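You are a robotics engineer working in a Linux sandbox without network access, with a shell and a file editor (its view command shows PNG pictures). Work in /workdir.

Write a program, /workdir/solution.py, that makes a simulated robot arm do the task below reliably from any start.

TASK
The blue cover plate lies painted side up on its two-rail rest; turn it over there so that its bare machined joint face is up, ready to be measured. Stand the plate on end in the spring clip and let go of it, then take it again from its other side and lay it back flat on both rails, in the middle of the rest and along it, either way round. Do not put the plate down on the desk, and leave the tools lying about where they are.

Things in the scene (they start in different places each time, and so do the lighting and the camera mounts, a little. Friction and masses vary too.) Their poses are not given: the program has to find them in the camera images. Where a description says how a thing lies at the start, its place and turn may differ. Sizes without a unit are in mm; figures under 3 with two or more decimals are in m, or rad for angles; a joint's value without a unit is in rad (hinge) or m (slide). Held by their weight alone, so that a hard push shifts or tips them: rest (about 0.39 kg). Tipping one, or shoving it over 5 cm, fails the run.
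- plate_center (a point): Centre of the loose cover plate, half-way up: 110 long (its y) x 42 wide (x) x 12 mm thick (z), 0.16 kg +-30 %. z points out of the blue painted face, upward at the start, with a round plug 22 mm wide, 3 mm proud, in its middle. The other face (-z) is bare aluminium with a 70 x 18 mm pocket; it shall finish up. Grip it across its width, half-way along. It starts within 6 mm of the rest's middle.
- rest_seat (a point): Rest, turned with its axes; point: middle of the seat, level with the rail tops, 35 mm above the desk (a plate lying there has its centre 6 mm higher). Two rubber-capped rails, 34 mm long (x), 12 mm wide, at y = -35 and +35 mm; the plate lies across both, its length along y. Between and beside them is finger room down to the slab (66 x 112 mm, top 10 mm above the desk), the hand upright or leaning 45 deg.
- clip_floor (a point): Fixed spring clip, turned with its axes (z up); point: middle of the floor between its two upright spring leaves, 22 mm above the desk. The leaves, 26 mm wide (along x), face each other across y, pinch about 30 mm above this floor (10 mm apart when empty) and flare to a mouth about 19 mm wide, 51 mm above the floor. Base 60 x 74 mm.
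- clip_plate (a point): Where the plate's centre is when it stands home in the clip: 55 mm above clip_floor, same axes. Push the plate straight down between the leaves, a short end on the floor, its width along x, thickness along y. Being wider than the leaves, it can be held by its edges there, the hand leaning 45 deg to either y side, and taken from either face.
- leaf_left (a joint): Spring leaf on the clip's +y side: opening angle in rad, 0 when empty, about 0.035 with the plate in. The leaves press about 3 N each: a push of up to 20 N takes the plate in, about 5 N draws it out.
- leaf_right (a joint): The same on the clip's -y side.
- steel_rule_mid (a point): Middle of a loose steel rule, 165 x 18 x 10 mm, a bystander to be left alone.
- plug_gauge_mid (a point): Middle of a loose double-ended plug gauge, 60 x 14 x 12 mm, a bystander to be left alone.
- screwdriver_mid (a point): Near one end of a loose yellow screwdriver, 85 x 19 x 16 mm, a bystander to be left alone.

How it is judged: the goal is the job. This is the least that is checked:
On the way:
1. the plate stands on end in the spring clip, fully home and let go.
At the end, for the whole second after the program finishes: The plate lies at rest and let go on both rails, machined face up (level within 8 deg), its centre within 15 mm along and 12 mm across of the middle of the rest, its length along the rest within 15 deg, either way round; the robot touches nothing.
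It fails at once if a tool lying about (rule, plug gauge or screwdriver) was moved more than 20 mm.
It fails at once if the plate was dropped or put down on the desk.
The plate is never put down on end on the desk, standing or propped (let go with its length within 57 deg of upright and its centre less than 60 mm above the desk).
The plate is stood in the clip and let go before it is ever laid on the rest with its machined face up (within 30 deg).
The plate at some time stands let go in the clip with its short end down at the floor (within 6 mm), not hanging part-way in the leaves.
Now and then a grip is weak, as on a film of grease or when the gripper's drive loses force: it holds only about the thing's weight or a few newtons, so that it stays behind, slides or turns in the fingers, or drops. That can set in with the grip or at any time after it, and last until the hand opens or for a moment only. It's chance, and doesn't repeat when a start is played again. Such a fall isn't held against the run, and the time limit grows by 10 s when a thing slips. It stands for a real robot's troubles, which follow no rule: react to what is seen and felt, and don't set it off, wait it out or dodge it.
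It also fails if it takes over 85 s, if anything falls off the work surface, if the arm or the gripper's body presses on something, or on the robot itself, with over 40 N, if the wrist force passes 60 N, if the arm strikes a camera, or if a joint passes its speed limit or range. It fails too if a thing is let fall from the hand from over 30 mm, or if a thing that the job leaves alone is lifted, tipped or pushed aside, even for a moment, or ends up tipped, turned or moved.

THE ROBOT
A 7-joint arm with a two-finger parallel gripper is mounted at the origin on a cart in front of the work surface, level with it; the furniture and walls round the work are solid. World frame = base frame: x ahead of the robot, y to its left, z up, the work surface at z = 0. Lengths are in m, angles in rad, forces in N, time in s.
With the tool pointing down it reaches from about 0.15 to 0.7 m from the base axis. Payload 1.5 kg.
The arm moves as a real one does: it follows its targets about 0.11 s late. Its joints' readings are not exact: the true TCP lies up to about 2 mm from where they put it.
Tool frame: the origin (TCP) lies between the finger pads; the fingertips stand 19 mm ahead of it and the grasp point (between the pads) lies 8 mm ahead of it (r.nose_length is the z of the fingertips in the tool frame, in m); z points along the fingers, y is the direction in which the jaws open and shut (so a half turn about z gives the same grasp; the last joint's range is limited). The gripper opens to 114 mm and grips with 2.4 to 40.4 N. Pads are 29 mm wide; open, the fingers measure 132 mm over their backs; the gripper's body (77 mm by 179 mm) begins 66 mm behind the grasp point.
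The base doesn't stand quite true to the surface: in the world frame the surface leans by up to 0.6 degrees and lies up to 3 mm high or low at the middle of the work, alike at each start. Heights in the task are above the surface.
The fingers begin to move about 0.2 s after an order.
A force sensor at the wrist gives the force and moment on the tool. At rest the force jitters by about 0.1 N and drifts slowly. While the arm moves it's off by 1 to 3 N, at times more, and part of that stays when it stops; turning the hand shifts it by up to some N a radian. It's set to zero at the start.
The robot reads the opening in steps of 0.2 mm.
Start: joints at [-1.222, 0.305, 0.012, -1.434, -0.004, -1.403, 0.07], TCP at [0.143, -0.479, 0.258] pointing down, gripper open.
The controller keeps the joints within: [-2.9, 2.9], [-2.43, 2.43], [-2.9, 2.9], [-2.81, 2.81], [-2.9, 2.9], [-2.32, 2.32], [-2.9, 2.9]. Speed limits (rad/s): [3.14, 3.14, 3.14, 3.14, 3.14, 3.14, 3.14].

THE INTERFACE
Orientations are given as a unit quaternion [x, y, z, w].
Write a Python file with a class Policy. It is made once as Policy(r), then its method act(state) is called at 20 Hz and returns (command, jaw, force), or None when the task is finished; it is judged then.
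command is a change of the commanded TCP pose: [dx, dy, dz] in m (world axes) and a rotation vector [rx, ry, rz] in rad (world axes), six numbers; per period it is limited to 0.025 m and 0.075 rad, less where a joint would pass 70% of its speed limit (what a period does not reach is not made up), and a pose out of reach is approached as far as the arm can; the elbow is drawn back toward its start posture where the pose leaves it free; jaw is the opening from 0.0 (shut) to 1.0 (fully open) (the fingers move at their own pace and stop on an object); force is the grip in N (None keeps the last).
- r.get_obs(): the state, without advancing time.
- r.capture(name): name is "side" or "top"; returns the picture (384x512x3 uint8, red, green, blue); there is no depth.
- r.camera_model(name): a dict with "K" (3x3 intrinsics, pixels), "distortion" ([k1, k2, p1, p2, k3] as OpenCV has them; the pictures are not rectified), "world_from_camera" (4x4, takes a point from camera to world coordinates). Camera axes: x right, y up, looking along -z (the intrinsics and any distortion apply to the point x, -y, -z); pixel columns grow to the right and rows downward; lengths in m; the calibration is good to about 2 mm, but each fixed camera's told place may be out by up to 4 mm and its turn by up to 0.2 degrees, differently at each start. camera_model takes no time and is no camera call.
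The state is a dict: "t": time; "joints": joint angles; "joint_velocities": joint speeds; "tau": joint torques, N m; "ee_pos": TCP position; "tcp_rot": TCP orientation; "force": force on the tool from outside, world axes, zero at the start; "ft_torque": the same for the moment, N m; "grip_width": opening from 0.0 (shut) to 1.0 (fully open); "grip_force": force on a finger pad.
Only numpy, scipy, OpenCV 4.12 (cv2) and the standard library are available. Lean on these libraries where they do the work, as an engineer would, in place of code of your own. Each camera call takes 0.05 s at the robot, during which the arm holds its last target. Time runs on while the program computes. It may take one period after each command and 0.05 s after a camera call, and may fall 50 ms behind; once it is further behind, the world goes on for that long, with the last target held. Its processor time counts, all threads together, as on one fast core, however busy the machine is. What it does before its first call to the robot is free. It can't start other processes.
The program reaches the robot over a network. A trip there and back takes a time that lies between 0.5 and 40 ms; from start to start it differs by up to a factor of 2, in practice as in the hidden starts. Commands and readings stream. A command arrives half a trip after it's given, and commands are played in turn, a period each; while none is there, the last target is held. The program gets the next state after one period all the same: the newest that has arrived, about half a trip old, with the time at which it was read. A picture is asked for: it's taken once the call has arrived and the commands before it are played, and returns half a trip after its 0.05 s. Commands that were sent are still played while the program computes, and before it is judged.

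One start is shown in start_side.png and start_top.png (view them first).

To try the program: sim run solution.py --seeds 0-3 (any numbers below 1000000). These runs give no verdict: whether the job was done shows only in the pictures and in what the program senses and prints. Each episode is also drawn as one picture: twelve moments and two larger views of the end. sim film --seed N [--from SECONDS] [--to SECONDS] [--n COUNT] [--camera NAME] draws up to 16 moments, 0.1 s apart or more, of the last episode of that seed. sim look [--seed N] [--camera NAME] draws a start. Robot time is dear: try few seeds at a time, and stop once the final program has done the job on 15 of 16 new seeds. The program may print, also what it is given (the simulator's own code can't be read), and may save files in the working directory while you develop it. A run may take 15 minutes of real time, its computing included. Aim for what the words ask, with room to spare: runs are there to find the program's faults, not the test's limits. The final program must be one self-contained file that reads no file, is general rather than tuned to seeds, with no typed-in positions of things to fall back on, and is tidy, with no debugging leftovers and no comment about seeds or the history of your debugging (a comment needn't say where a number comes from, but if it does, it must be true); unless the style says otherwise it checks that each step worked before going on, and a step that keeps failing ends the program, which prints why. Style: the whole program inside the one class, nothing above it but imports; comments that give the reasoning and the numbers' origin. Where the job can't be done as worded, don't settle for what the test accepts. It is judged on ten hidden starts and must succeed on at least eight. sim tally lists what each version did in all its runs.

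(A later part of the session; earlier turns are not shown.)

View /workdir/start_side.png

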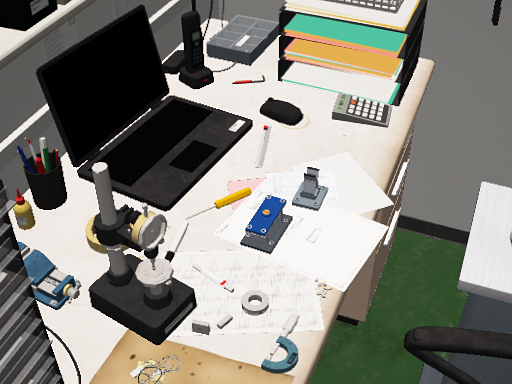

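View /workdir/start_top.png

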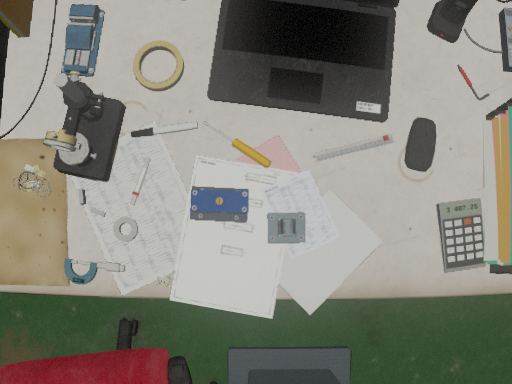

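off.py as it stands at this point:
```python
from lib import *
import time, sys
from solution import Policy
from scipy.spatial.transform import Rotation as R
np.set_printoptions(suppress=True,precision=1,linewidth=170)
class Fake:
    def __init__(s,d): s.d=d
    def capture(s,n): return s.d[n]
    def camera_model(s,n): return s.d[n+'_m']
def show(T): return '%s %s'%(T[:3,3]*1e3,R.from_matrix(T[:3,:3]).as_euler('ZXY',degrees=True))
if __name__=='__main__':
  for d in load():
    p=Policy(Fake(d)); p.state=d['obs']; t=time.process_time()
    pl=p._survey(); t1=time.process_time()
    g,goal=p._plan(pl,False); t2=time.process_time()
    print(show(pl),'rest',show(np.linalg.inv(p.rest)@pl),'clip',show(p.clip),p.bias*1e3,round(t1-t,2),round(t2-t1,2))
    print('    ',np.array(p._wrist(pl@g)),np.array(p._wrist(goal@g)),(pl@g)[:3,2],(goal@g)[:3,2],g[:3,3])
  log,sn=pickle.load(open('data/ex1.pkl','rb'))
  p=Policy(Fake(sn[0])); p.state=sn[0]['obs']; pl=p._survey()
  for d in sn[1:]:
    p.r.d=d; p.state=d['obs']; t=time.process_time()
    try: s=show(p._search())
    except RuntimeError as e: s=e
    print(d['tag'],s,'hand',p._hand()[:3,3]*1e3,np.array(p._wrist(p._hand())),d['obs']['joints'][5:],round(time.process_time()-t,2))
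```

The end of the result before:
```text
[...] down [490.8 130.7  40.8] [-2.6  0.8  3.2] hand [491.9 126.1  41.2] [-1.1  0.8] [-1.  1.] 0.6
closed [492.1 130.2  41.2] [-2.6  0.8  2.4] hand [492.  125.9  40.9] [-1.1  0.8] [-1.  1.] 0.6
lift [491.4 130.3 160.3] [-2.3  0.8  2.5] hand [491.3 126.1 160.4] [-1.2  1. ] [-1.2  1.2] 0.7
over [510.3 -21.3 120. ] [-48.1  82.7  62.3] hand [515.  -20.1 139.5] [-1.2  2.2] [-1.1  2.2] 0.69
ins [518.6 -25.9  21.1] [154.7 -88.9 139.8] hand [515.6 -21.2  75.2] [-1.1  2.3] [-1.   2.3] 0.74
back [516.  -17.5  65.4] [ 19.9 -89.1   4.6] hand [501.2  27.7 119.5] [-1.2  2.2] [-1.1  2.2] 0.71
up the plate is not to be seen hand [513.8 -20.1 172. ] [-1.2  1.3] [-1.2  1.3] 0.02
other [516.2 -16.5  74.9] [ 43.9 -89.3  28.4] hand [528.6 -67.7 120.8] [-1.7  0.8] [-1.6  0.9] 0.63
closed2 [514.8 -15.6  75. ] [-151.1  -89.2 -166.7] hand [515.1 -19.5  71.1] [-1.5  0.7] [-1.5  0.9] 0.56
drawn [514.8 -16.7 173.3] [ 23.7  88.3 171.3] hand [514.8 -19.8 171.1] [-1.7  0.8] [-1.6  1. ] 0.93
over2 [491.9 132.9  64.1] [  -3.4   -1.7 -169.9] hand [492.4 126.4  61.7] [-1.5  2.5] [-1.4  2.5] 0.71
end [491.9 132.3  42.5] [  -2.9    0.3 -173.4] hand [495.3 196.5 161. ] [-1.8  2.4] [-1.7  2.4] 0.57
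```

```bash
cd /workdir; cat > dbg_tail.py <<'E'

import pickle, os, time
np.set_printoptions(suppress=True,precision=1,linewidth=200)
Base=Policy
class Rec:
    def __init__(s,r,p): s.r=r; s.p=p
    def camera_model(s,n): return s.r.camera_model(n)
    def capture(s,n):
        im=s.r.capture(n)
        if n=='top': s.p.snaps.append(dict(obs=s.p.state,top_m=s.r.camera_model('top'),side_m=s.r.camera_model('side'),bias=s.p.bias.copy()))
        s.p.snaps[-1][n]=im
        return im
class Policy(Base):
    def __init__(s,r):
        s.snaps=[]; s.log=[]; s.m=None
        super().__init__(Rec(r,s))
    def act(s,st):
        try: c=super().act(st)
        except Exception:
            import traceback; print(traceback.format_exc()); c=None
        s.log.append((st,None if s.aim is None else s.aim.copy(),s.jaw,s.held_width))
        if c is None:
            k=len(os.listdir('runs')); pickle.dump((s.log,s.snaps),open('runs/r%03d.pkl'%k,'wb'))
            low=[(round(l[0]['t'],1),round(l[0]['grip_force'])) for l in s.log if l[3] and l[0]['grip_force']<30]
            print('saved',k,'low grip',low[::6], 'q7max %.2f'%max(abs(l[0]['joints'][6]) for l in s.log))
        return c
    def rel(s,T):
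        f,n,h=min(((s.rest,'rest',.041),(s.clip,'clip',.077)),key=lambda a:np.linalg.norm(a[0][:2,3]-T[:2,3]))
        L=np.linalg.inv(f)@T
        return f"{n} {(L[:3,3]-[0,0,h])*1e3} X{np.degrees(np.arcsin(L[1:3,0]))} Y{L[:3,1]*57.3} Zz {L[2,2]:.2f}"
    def _fit_plate(s,*a,**k):
        o=super()._fit_plate(*a,**k); s.m=o[1]; return o
    def _see_held(s,g):
        p=super()._see_held(g); s.snaps[-1].update(tag='held',pose=p); G=np.linalg.inv(p)@s._hand()
        s._say(f"  held {s.rel(p)} m{s.m:.2f} grip{G[:3,3]*1e3} {np.degrees(np.arctan2(G[1,2],abs(G[2,2]))):.1f} bias{s.bias*1e3}"); return p
    def _find_again(s,e):
        p=yield from super()._find_again(e); s.snaps[-1].update(tag='free',pose=p)
        s._say(f"  free {s.rel(p)} m{s.m:.2f} rest{s.rest[:2,3]*1e3}"); return p
    def _survey(s):
        p=super()._survey(); s.snaps[-1].update(tag='start',pose=p); print('rest',s.rest[:2,3]*1e3,'clip',s.clip[:2,3]*1e3,'bias',s.bias*1e3); return p
    def _press(s,hand,*a,**k):
        n=len(s.log); f0=s.state['force'].copy()
        o=yield from super()._press(hand,*a,**k)
        F=np.array([l[0]['force']-f0 for l in s.log[n:]]+[f0*0])
        s._say(f"  press {o} off{(s._hand()[:3,3]-hand[:3,3])*1e3} Fmax{abs(F).max(0)}"); return o
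E
mkdir -p runs; cat > go.sh <<'E'
cat solution.py dbg_tail.py $2 > dbg.py; sim run dbg.py --seeds $1
E
sh go.sh 0-2
```

```text
seed 0: stopped at 85.00 s: out of time (85.0 s, 5.85 s of it while the program computed)
  peaks (forces smoothed over 0.04 s; joint_speed as a share of its limit): {'wrist_N': 35.59, 'joint_speed': 0.46}
  printed:
    rest [487.9 127.6] clip [514.4 -16.1] bias [ 3.  -4.1  0. ]
      9.9 s:   held clip [ 0.7  4.  75.2] X[-0.   0.4] Y[-0.4  0.7 57.3] Zz 0.01 m0.84 grip[0.  3.3 4.9] -44.6 bias[ 4.3 -3.8 -0. ]
     10.7 s:   held clip [ 1.1 -1.2 61.2] X[-0.2  0.3] Y[-0.3 -0.1 57.3] Zz -0.00 m0.84 grip[0.  2.8 4.7] -44.5 bias[ 4.4 -3.7 -0. ]
     11.3 s:   held clip [-0.2  1.6 60. ] X[0.2 0. ] Y[-0.  -0.1 57.3] Zz -0.00 m0.85 grip[0.  3.1 4.4] -44.4 bias[ 3.8 -3.9  0. ]
     11.9 s:   held clip [-0.7  1.6 61.6] X[ 0.3 -0.2] Y[ 0.2 -0.1 57.3] Zz -0.00 m0.84 grip[0.  2.  4.2] -44.5 bias[ 3.7 -3.9  0. ]
     13.1 s:   press False off[-0.4  0.1 -1.3] Fmax[0.5 0.5 0.9]
     16.3 s:   press True off[-0.1  2.  -1.8] Fmax[ 2.2  7.8 14.1]
     18.2 s:   free clip [-0.   9.8 -1.3] X[-0.1 -0.4] Y[ 0.3 -7.9 56.8] Zz -0.14 m0.80 rest[487.9 127.5]
     23.7 s:   held clip [-0.9 -5.9 87.4] X[-0.1  0.2] Y[-0.2 11.2 56.2] Zz 0.20 m0.65 grip[-0.  -7.4 -6.4] -78.7 bias[ 1.8 -4.5  0. ]
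     25.3 s:   held clip [ 2.  -2.3 55. ] X[ 0.  -0.1] Y[ 0.1 -0.3 57.3] Zz -0.00 m0.79 grip[ 0.  -1.8 -7.9] -79.2 bias[ 4.7 -3.7 -0. ]
     26.6 s:   held clip [-1.4 11.1 69.4] X[-0.  -0.2] Y[ 0.2  3.3 57.2] Zz 0.06 m0.77 grip[ -0.  -12.4   2.1] -75.7 bias[ 3.9 -3.9 -0. ]
     27.9 s:   held clip [  1.7 -12.1  48.2] X[-0.1  0.1] Y[-0.1 -2.9 57.2] Zz -0.05 m0.81 grip[ 0.   1.7 -9.7] -78.7 bias[ 6.  -3.3 -0. ]
     29.1 s:   press False off[-0.5  0.  -0.4] Fmax[0.7 1.  0.9]
     32.3 s:   press True off[-0.   0.6 -3.6] Fmax[ 1.6  0.9 14.8]
     34.2 s:   free clip [-5.2  3.9 -1.7] X[-0.2  2.1] Y[-2.1 -8.  56.7] Zz -0.14 m0.81 rest[487.9 127.5]
     39.0 s:   held clip [-2.9 -4.6 84.7] X[-0.2 -0.2] Y[ 0.2  7.7 56.8] Zz 0.13 m0.69 grip[-0.  -4.4 -6.1] -82.1 bias[ 5.9 -3.4 -0. ]
     40.3 s:   held clip [ 2.4 -3.2 53.7] X[0.2 0.3] Y[-0.3  0.1 57.3] Zz 0.00 m0.80 grip[-0.   1.3 -7.9] -82.3 bias[ 5.2 -3.5 -0. ]
     41.0 s:   held clip [ -0.9 -13.6  51.9] X[ 0.2 -0.3] Y[ 0.3 -0.6 57.3] Zz -0.01 m0.77 grip[ -0.    8.7 -22.7] -82.7 bias[ 4.8 -3.7 -0. ]
     42.2 s:   held clip [-0.1  3.3 65.4] X[-0.   0.2] Y[-0.2  0.4 57.3] Zz 0.01 m0.78 grip[ -0.    6.5 -18.6] -82.4 bias[ 4.1 -3.9 -0. ]
     43.8 s:   press False off[-0.1 -0.7 -0.1] Fmax[0.3 1.1 3. ]
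     45.9 s:   press True off[ 0.  -0.6 40.8] Fmax[ 7.1  0.9 27.3]
     47.8 s: the plate is not where it should be: moving aside to look
     50.2 s:   free rest [ 15.7 -71.9  -8.2] X[13.9 -1. ] Y[-12.9  53.4  16.1] Zz 0.96 m0.95 rest[487.6 128.9]
     58.7 s:   held clip [-0.1  3.9 72.9] X[0.  0.6] Y[-0.6  1.8 57.3] Zz 0.03 m0.84 grip[0.1 5.9 4.2] -58.5 bias[ 4.6 -3.7 -0. ]
     59.5 s:   held clip [ 0.9 -0.3 59.8] X[-0.6  0. ] Y[-0.  -0.3 57.3] Zz -0.01 m0.84 grip[0.1 6.  4.6] -58.5 bias[ 5.  -3.6 -0. ]
     60.4 s:   press False off[-0.4  0.4 -0.1] Fmax[0.8 1.3 0.8]
     63.6 s:   press True off[-0.1  0.5 -3.7] Fmax[ 1.9  5.2 13.3]
     65.5 s: the plate is not where it should be: moving aside to look
     68.0 s:   free clip [-3.8 18.4  1. ] X[0.3 2.2] Y[ -2.1 -15.9  55. ] Zz -0.28 m0.20 rest[487.5 129. ]
     74.6 s:   held clip [ -1.3 -35.6  72.3] X[-0.  0.] Y[-0.  18.4 54.3] Zz 0.32 m0.58 grip[ -0.   18.1 -32.7] -71.0 bias[ 2.9 -4.2 -0. ]
     76.3 s:   held clip [  1.4 -14.4  59.2] X[-0.1  0. ] Y[-0.   0.2 57.3] Zz 0.00 m0.80 grip[ -0.1  19.4 -44.4] -71.2 bias[ 4.8 -3.7 -0. ]
     77.5 s:   held clip [-0.3  2.5 62.3] X[ 0.3 -0.2] Y[ 0.2 -0.  57.3] Zz -0.00 m0.81 grip[ -0.1  16.8 -47.2] -70.8 bias[ 3.6 -4.  -0. ]
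     78.2 s:   held clip [  0.4 -18.4  49.2] X[-0.3  0.1] Y[-0.1 -1.6 57.3] Zz -0.03 m0.80 grip[ -0.2  28.2 -63.3] -72.7 bias[ 5.  -3.6 -0. ]
     79.4 s:   press False off[-0.2 -0.7 -1.1] Fmax[0.5 3.2 1.1]
     81.4 s:   press False off[-0.  -0.  -7.6] Fmax[0.5 1.  0.4]
     81.4 s: no support felt: the plate may have slid in the fingers
     83.3 s: the plate is not where it should be: moving aside to look
seed 1: ran (32.5 s, 0.31 s of it while the program computed)
  peaks (forces smoothed over 0.04 s; joint_speed as a share of its limit): {'wrist_N': 16.16, 'joint_speed': 0.45}
  printed:
    rest [532.8  -6.3] clip [503.1 236.5] bias [-0.5  2.1 -0. ]
     10.4 s:   held clip [ 0.5  2.2 77.3] X[0.1 0.6] Y[-0.6  1.2 57.3] Zz 0.02 m0.84 grip[0.  1.7 3.3] -44.2 bias[-1.8  1.9 -0. ]
     11.2 s:   held clip [-0.1  0.9 60.7] X[-0.1 -0.2] Y[ 0.2 -0.3 57.3] Zz -0.00 m0.83 grip[-0.   1.4  2.4] -44.0 bias[-1.8  1.9 -0. ]
     11.8 s:   held clip [-0.8  0.6 60.2] X[ 0.2 -0. ] Y[ 0.  -0.1 57.3] Zz -0.00 m0.83 grip[-0.   0.9  2. ] -44.0 bias[-1.6  2.  -0. ]
     12.8 s:   press False off[ 0.5 -1.8 -0.3] Fmax[0.5 1.1 2.4]
     15.7 s:   press True off[-0.1  1.5 -1.1] Fmax[ 2.6  9.5 13.3]
     17.6 s:   free clip [-0.9  1.1 -0.7] X[ 0.3 -0.2] Y[ 0.2  1.5 57.3] Zz 0.03 m0.81 rest[532.8  -6.3]
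     17.6 s: the plate stands home in the clip, let go
     25.9 s:   held rest [ -2.    5.  112.1] X[0.1 0.1] Y[  0.1 -57.3  -0.7] Zz -1.00 m0.90 grip[-0.   4.2 -2.4] -43.9 bias[-1.8  1.9 -0. ]
     27.1 s:   held rest [ 1.1  0.6 15.7] X[-0.2 -0. ] Y[ -0.2 -57.3   0.2] Zz -1.00 m0.90 grip[-0.   4.2 -1.5] -44.6 bias[-2.2  1.7 -0. ]
     29.1 s:   press True off[-0.   0.2  0.3] Fmax[0.7 2.4 7.8]
     31.0 s:   free rest [-0.4  0.5 -0.2] X[-0.2 -2.1] Y[ -0.3 -57.3  -2. ] Zz -1.00 m0.89 rest[532.8  -6.3]
     31.0 s: the plate lies on the rest, machined face up
    saved 0 low grip [] q7max 2.30
seed 2: ran (32.13 s, 0.28 s of it while the program computed)
  peaks (forces smoothed over 0.04 s; joint_speed as a share of its limit): {'wrist_N': 13.14, 'joint_speed': 0.47}
  printed:
    rest [431.8 137.4] clip [521.1  41.8] bias [-0.1 -3.8  0. ]
      9.9 s:   held clip [ 3.3  3.3 71.9] X[0.1 0.5] Y[-0.5  1.1 57.3] Zz 0.02 m0.85 grip[0.  6.4 4.3] -44.2 bias[ 3.8 -4.1  0. ]
     10.6 s:   held clip [ 1.6  0.7 60.7] X[-0.2  0.2] Y[-0.2 -0.3 57.3] Zz -0.01 m0.85 grip[0.1 6.8 4.3] -44.2 bias[ 3.5 -4.1  0. ]
     11.2 s:   held clip [-0.9  0.7 60.6] X[ 0.2 -0.1] Y[ 0.1  0.2 57.3] Zz 0.00 m0.85 grip[0.1 5.1 3.5] -43.9 bias[ 3.5 -4.1  0. ]
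     12.2 s:   press False off[-0.1 -0.1 -1.6] Fmax[0.4 0.5 0.6]
     15.3 s:   press True off[ 0.4  1.3 -2. ] Fmax[ 2.1  6.3 12.6]
     17.2 s:   free clip [-2.2  4.3 -2.2] X[ 0.2 -1.2] Y[ 1.2 -4.5 57.1] Zz -0.08 m0.81 rest[431.8 137.6]
     17.2 s: the plate stands home in the clip, let go
     25.1 s:   held rest [ -0.4   3.6 105.8] X[-0.3  0.4] Y[ -0.3 -57.3   2.1] Zz -1.00 m0.93 grip[ 0.   4.8 -8.5] -46.7 bias[ 3.1 -4.1  0. ]
     26.3 s:   held rest [ 0.5  2.6 15.7] X[-0.2 -0.4] Y[ -0.2 -57.3  -0.2] Zz -1.00 m0.92 grip[ 0.   4.9 -7.2] -46.9 bias[ 3.7 -4.1  0. ]
     26.9 s:   held rest [ 0.2 -1.7 14.1] X[-0.2 -0.2] Y[ -0.2 -57.3   0.2] Zz -1.00 m0.92 grip[ 0.   4.3 -7.3] -47.1 bias[ 3.8 -4.1  0. ]
     28.8 s:   press True off[-0.2  0.3  0.2] Fmax[1.3 1.8 8.1]
     30.6 s:   free rest [-0.3  0.1  0.5] X[-0.1 -3.4] Y[ -0.2 -57.3  -1.9] Zz -1.00 m0.90 rest[431.8 137.4]
     30.6 s: the plate lies on the rest, machined face up
    saved 1 low grip [] q7max 2.36
seed 0 drawn, picture: /workdir/pics/film_17_0.png
seed 1 drawn, picture: /workdir/pics/film_17_1.png
seed 2 drawn, picture: /workdir/pics/film_17_2.png
3 run
```

```bash
cd /workdir; sim film --seed 0 --from 15 --to 24 --n 12 --camera side; cat > ov.py <<'E'
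from off import *
import sys
log,sn=pickle.load(open(sys.argv[1],'rb'))
p=Policy(Fake(sn[0])); p.state=sn[0]['obs']; p._survey()
rows=[]
for d in [d for d in sn if 'pose' in d][int(sys.argv[2]):int(sys.argv[3])]:
    p.r.d=d; p.state=d['obs']; p.bias=d['bias']; p._look(); row=[]
    for c in (p.top,p.side):
        u,v=p._project(c,d['pose'][:3,3]).astype(int)
        s=p._sample(c,d['pose'],p._solids(),1); res=p._paint_misfit(d['pose'],*s)
        im=cv2.remap(d[c['name']],*c['maps'],cv2.INTER_LINEAR)[...,::-1]
        e=np.zeros((384,512,3),np.uint8)+100; e[s[1][:,1],s[1][:,0]]=np.clip(np.stack([200-res*300,200-abs(res)*300,200+res*300],1)*(0.4+.6*s[3][:,None]),0,255)
        for a in(im,e): row.append(cv2.resize(a[v-36:v+36,u-36:u+36],None,fx=5,fy=5,interpolation=cv2.INTER_NEAREST))
    rows.append(np.hstack(row))
cv2.imwrite('pics/o.png',np.vstack(rows))
E
python3 -W ignore ov.py runs/r001.pkl 3 8
```

View /workdir/pics/o.png

```text
picture: /workdir/pics/part_0_0.png
```

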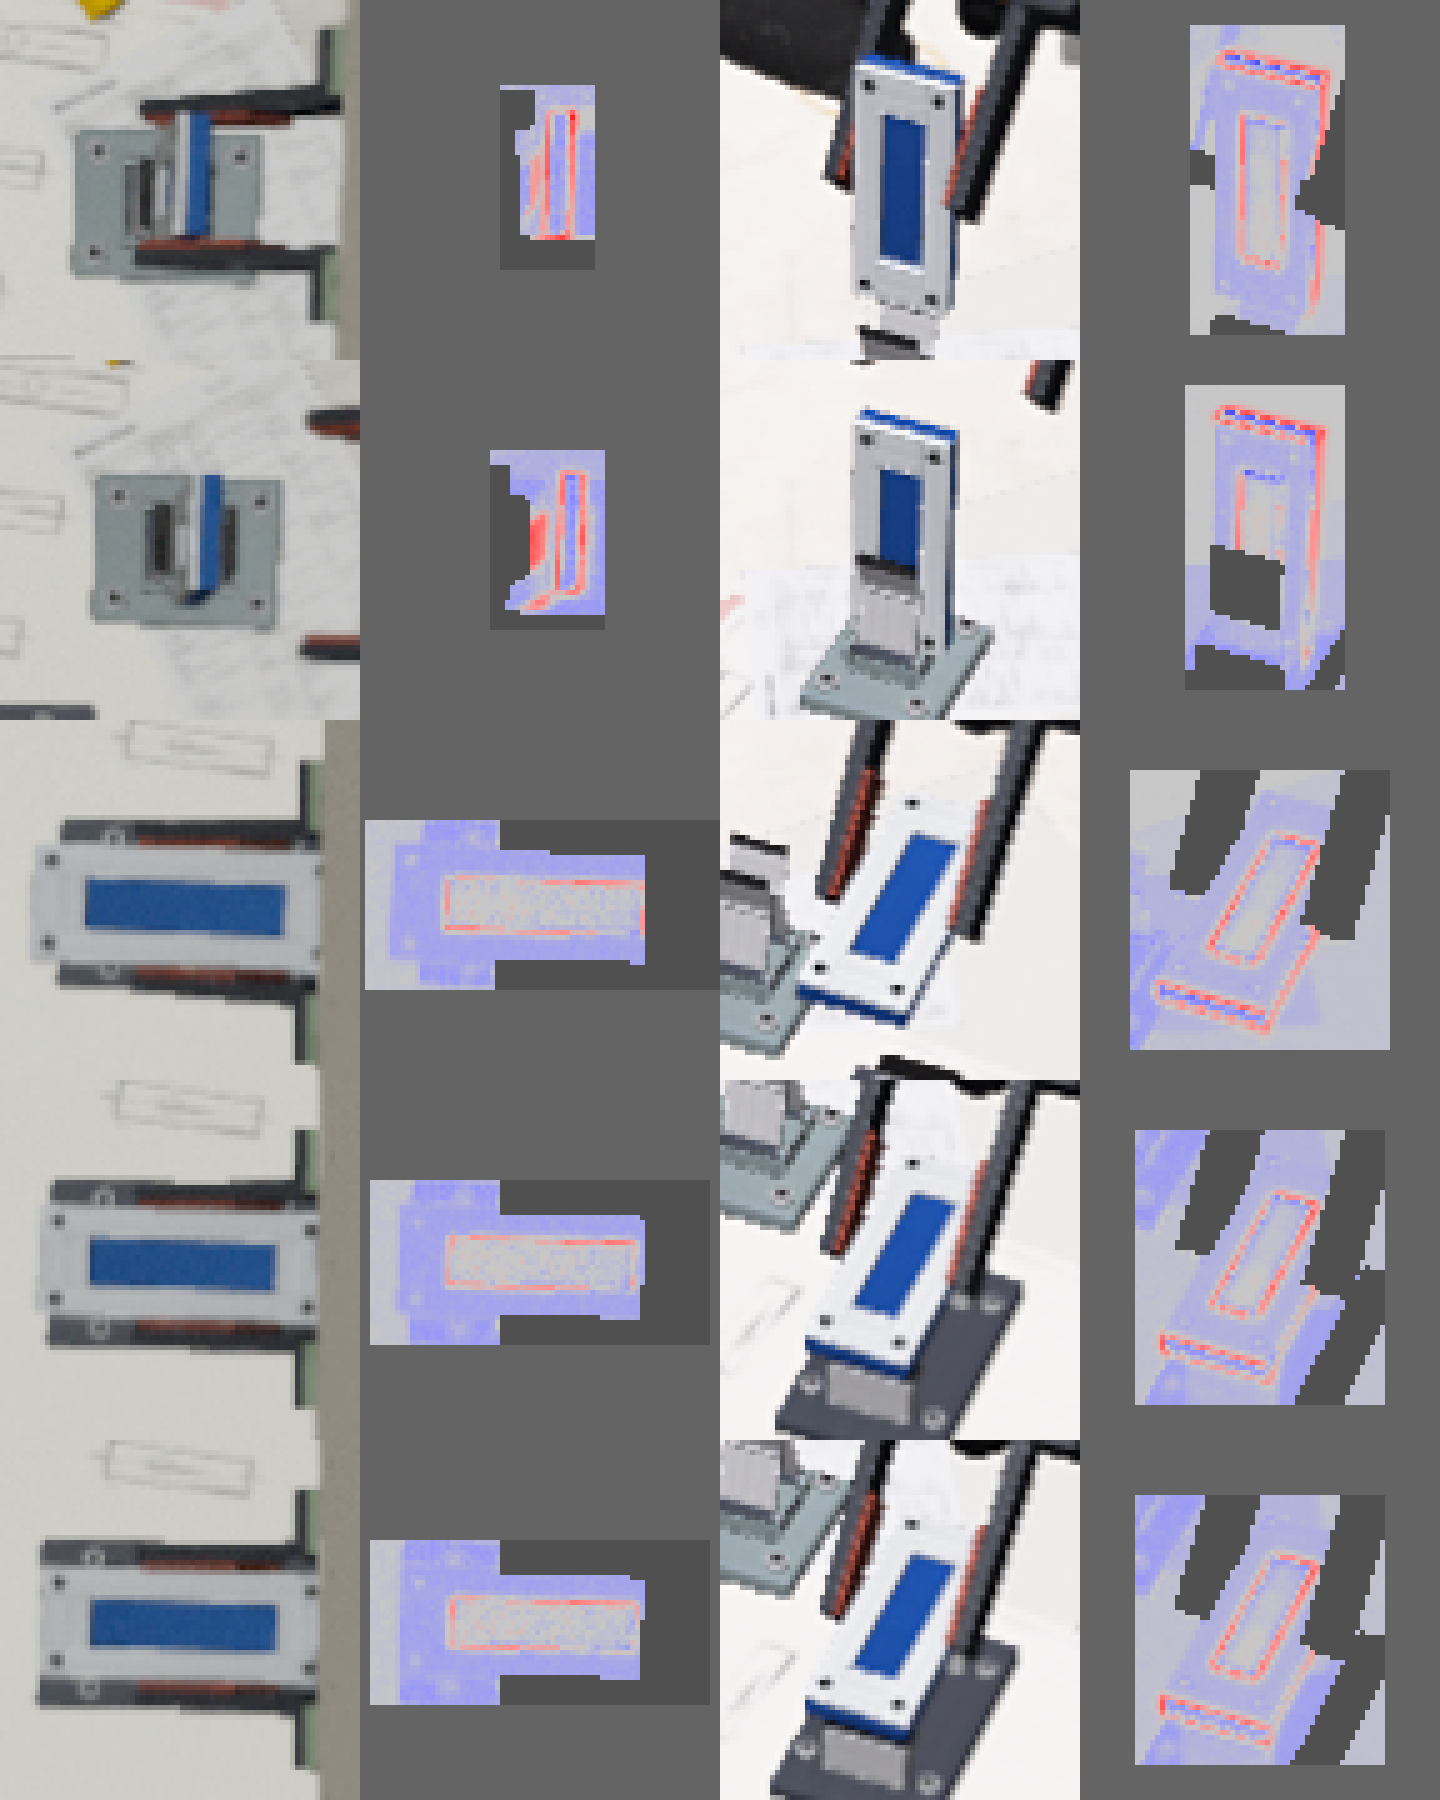

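View /workdir/pics/part_0_0.png

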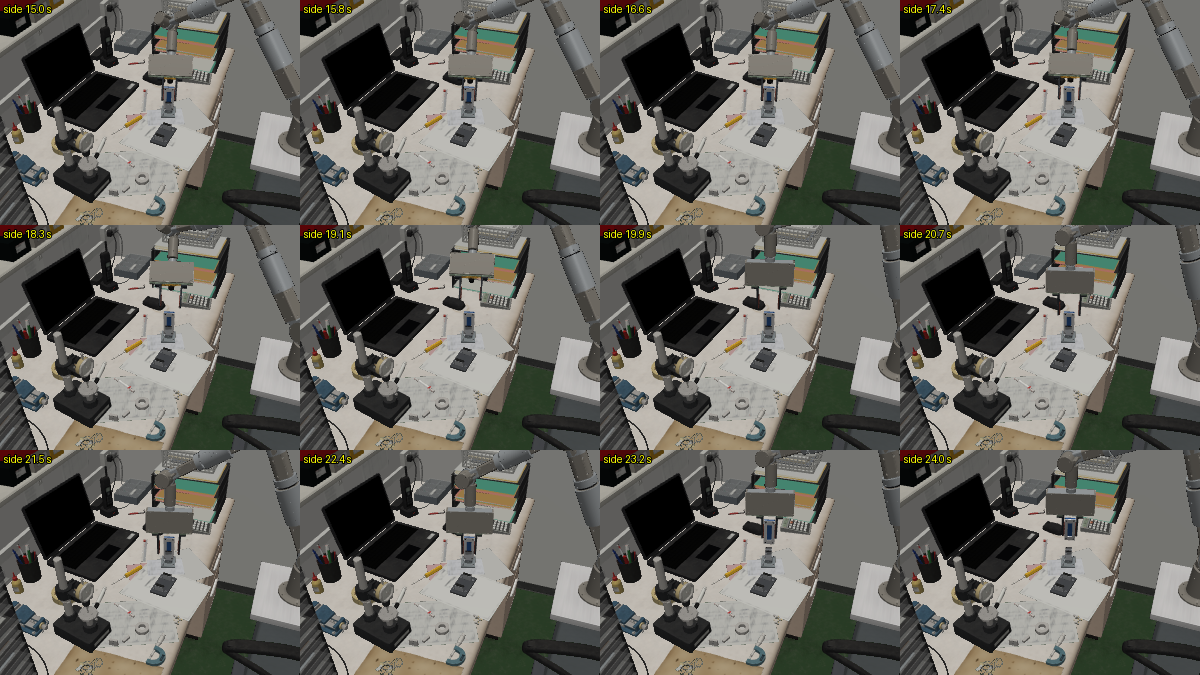

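```bash
cd /workdir; cat > cal.py <<'E'
from off import *
from scipy.optimize import least_squares
from scipy.special import expit
class P(Policy):
    def setp(s,v):
        t,dp,s.blur,s.inset,sx,sy,sr,pr=v
        c=6-t/2;h=t/2
        s.areas=s._quads([((0,0,6),(21,0,0),(0,55,0)),((21,0,c),(0,55,0),(0,0,h)),((-21,0,c),(0,0,h),(0,55,0)),((0,55,c),(0,0,h),(21,0,0)),((0,-55,c),(21,0,0),(0,0,h)),((0,0,-6+dp),(0,35,0),(9,0,0)),((0,0,-6),(0,35,0),(9,0,0)),((0,0,9),(pr,0,0),(0,pr,0))]+[((x,y,6),(sr,0,0),(0,sr,0)) for x in(-sx,sx) for y in(-sy,sy)])
    def _sample(s,*a):
        c,p,b,f,bl=super()._sample(*a); return c,p,np.maximum(b-.15,0)/.85,f,bl
    def _coverage(s,quads,pixels,blur,inset=0):
        edges = np.roll(quads, -1, axis=1) - quads
        sense = np.sign(edges[:, 0, 0] * edges[:, 1, 1] - edges[:, 0, 1] * edges[:, 1, 0])
        inward = edges[..., ::-1] * [-1, 1] * sense[:, None, None]
        inward /= np.linalg.norm(inward, axis=2, keepdims=True) + 1e-9
        inside = inward @ pixels.T - np.sum(inward * quads, axis=2, keepdims=True)-inset
        inside = expit(1.7 / blur * inside)
        return np.prod(np.maximum(inside[:, :2] + inside[:, 2:] - 1, 0), axis=1)
    def _paint_misfit(s,pose,camera,pixels,blue,free,blur):
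        blur=np.sqrt(blur**2-.49+s.blur**2)
        quads=s._apply(pose,s.areas)
        facing=np.einsum("ij,ij->i",np.cross(quads[:,1]-quads[:,0],quads[:,3]-quads[:,0]),camera["eye"]-quads[:,0])>0
        facing[7:]=facing[0]; facing[5]=facing[6]
        d=s._coverage(s._project(camera,quads[facing]),pixels,blur,s.inset)*free
        if facing[0]: d[0]=np.maximum(d[0]-d[-5:].sum(0),0); d=d[:-5]
        if facing[6]: d[-2]=np.minimum(d[-2],d[-1]); d=d[:-1]
        sh=np.linalg.solve(d@d.T+np.eye(len(d)),d@blue+.8)
        return np.clip(sh,.3,1.3)@d-blue
v=np.array([8,4,.5,.1,14.5,47.5,4,6.])
items=[]
for f in sorted(glob.glob('runs/*.pkl')):
    log,sn=pickle.load(open(f,'rb'))
    for d in sn:
        if 'pose' not in d: continue
        p=P(Fake(sn[0])); p.setp(v); p.state=sn[0]['obs']; p._survey()
        p.r.d=d; p.state=d['obs']; p.bias=d['bias']; p._look(); items.append([p,d['pose'],d['tag']])
for it in range(5):
    S=[]
    for I in items:
        p=I[0]; p.setp(v); I[1],m,_=p._fit_plate([p.top,p.side],I[1],[.02]*3+[.2]*3,p._solids(),steps=(1,))
        S.append([p._sample(c,I[1],p._solids(),1) for c in(p.top,p.side)])
        if it==4:
            L=min((np.linalg.inv(f)@I[1] for f in(p.rest,p.clip)),key=lambda L:np.linalg.norm(L[:2,3])); print(I[2],L[:3,3]*1e3,L[:3,0]*57.3,L[:3,1]*57.3,round(m,3))
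    def res(v):
        o=[]
        for I,ss in zip(items,S):
            I[0].setp(v); o+=[I[0]._paint_misfit(I[1],*s) for s in ss]
        return np.concatenate(o)
    r=least_squares(res,v,max_nfev=8); v=r.x; print([round(float(a),2) for a in v],r.cost)
E
python3 -W ignore cal.py
```

```text
[7.8, 3.47, 0.49, 0.26, 14.51, 47.55, 4.9, 7.68] 72.69258613309732
[7.7, 3.32, 0.48, 0.27, 14.49, 47.53, 4.94, 7.69] 69.74343888934186
[7.64, 3.21, 0.49, 0.27, 14.5, 47.54, 4.93, 7.69] 69.36241389539977
[7.6, 3.11, 0.49, 0.27, 14.5, 47.54, 4.93, 7.69] 69.14626129961212
start [-2.8  3.4 41.2] [57.3 -1.2 -0.2] [ 1.2 57.3  0.4] 0.973
held [  0.1   4.5 154.7] [57.3  0.6  0.6] [-0.6 -0.6 57.3] 0.864
held [ -0.3   2.8 138.1] [57.3  0.4 -0.1] [ 0.1 -1.5 57.3] 0.863
held [ -1.2   2.4 137.6] [57.3  0.7 -0.1] [ 0.1 -1.3 57.3] 0.863
free [-1.   1.3 76.7] [57.3  0.1 -0.3] [ 0.3  1.9 57.3] 0.853
held [ -2.    4.9 153.8] [57.3  0.1 -0.7] [  0.1 -57.3   1. ] 0.946
held [ 1.   0.6 57.9] [57.3 -0.2 -0.9] [ -0.2 -57.3   1.6] 0.95
free [-0.3  0.5 41.9] [57.3 -0.2 -1.2] [ -0.2 -57.3  -0.7] 0.949
start [ 1.   1.  41.7] [57.3 -0.1 -1.6] [ 0.1 57.3  1.5] 0.97
held [  3.2   3.9 149.2] [57.3  1.2  1.4] [-1.4  1.1 57.3] 0.889
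held [  1.5   1.2 138. ] [57.3  0.8  0.7] [-0.7 -0.2 57.3] 0.89
held [ -1.1   1.3 137.9] [57.3  1.   0.1] [-0.1  0.4 57.3] 0.891
free [-1.2  1.4 75. ] [57.3  0.5 -0. ] [ 0.  -0.7 57.3] 0.85
held [ -0.3   3.8 147.8] [57.3 -0.4  2.1] [ -0.5 -57.2   3.1] 0.956
held [ 0.6  2.8 57.9] [57.3 -0.2  1.2] [ -0.2 -57.3   0.7] 0.953
held [ 0.3 -1.5 56.2] [57.3 -0.2  1.1] [ -0.3 -57.3   1. ] 0.955
free [ 0.   0.  42.4] [57.3 -0.3  1. ] [ -0.3 -57.3  -1.2] 0.952
[7.56, 3.03, 0.49, 0.27, 14.5, 47.55, 4.93, 7.69] 69.00702921903607
```

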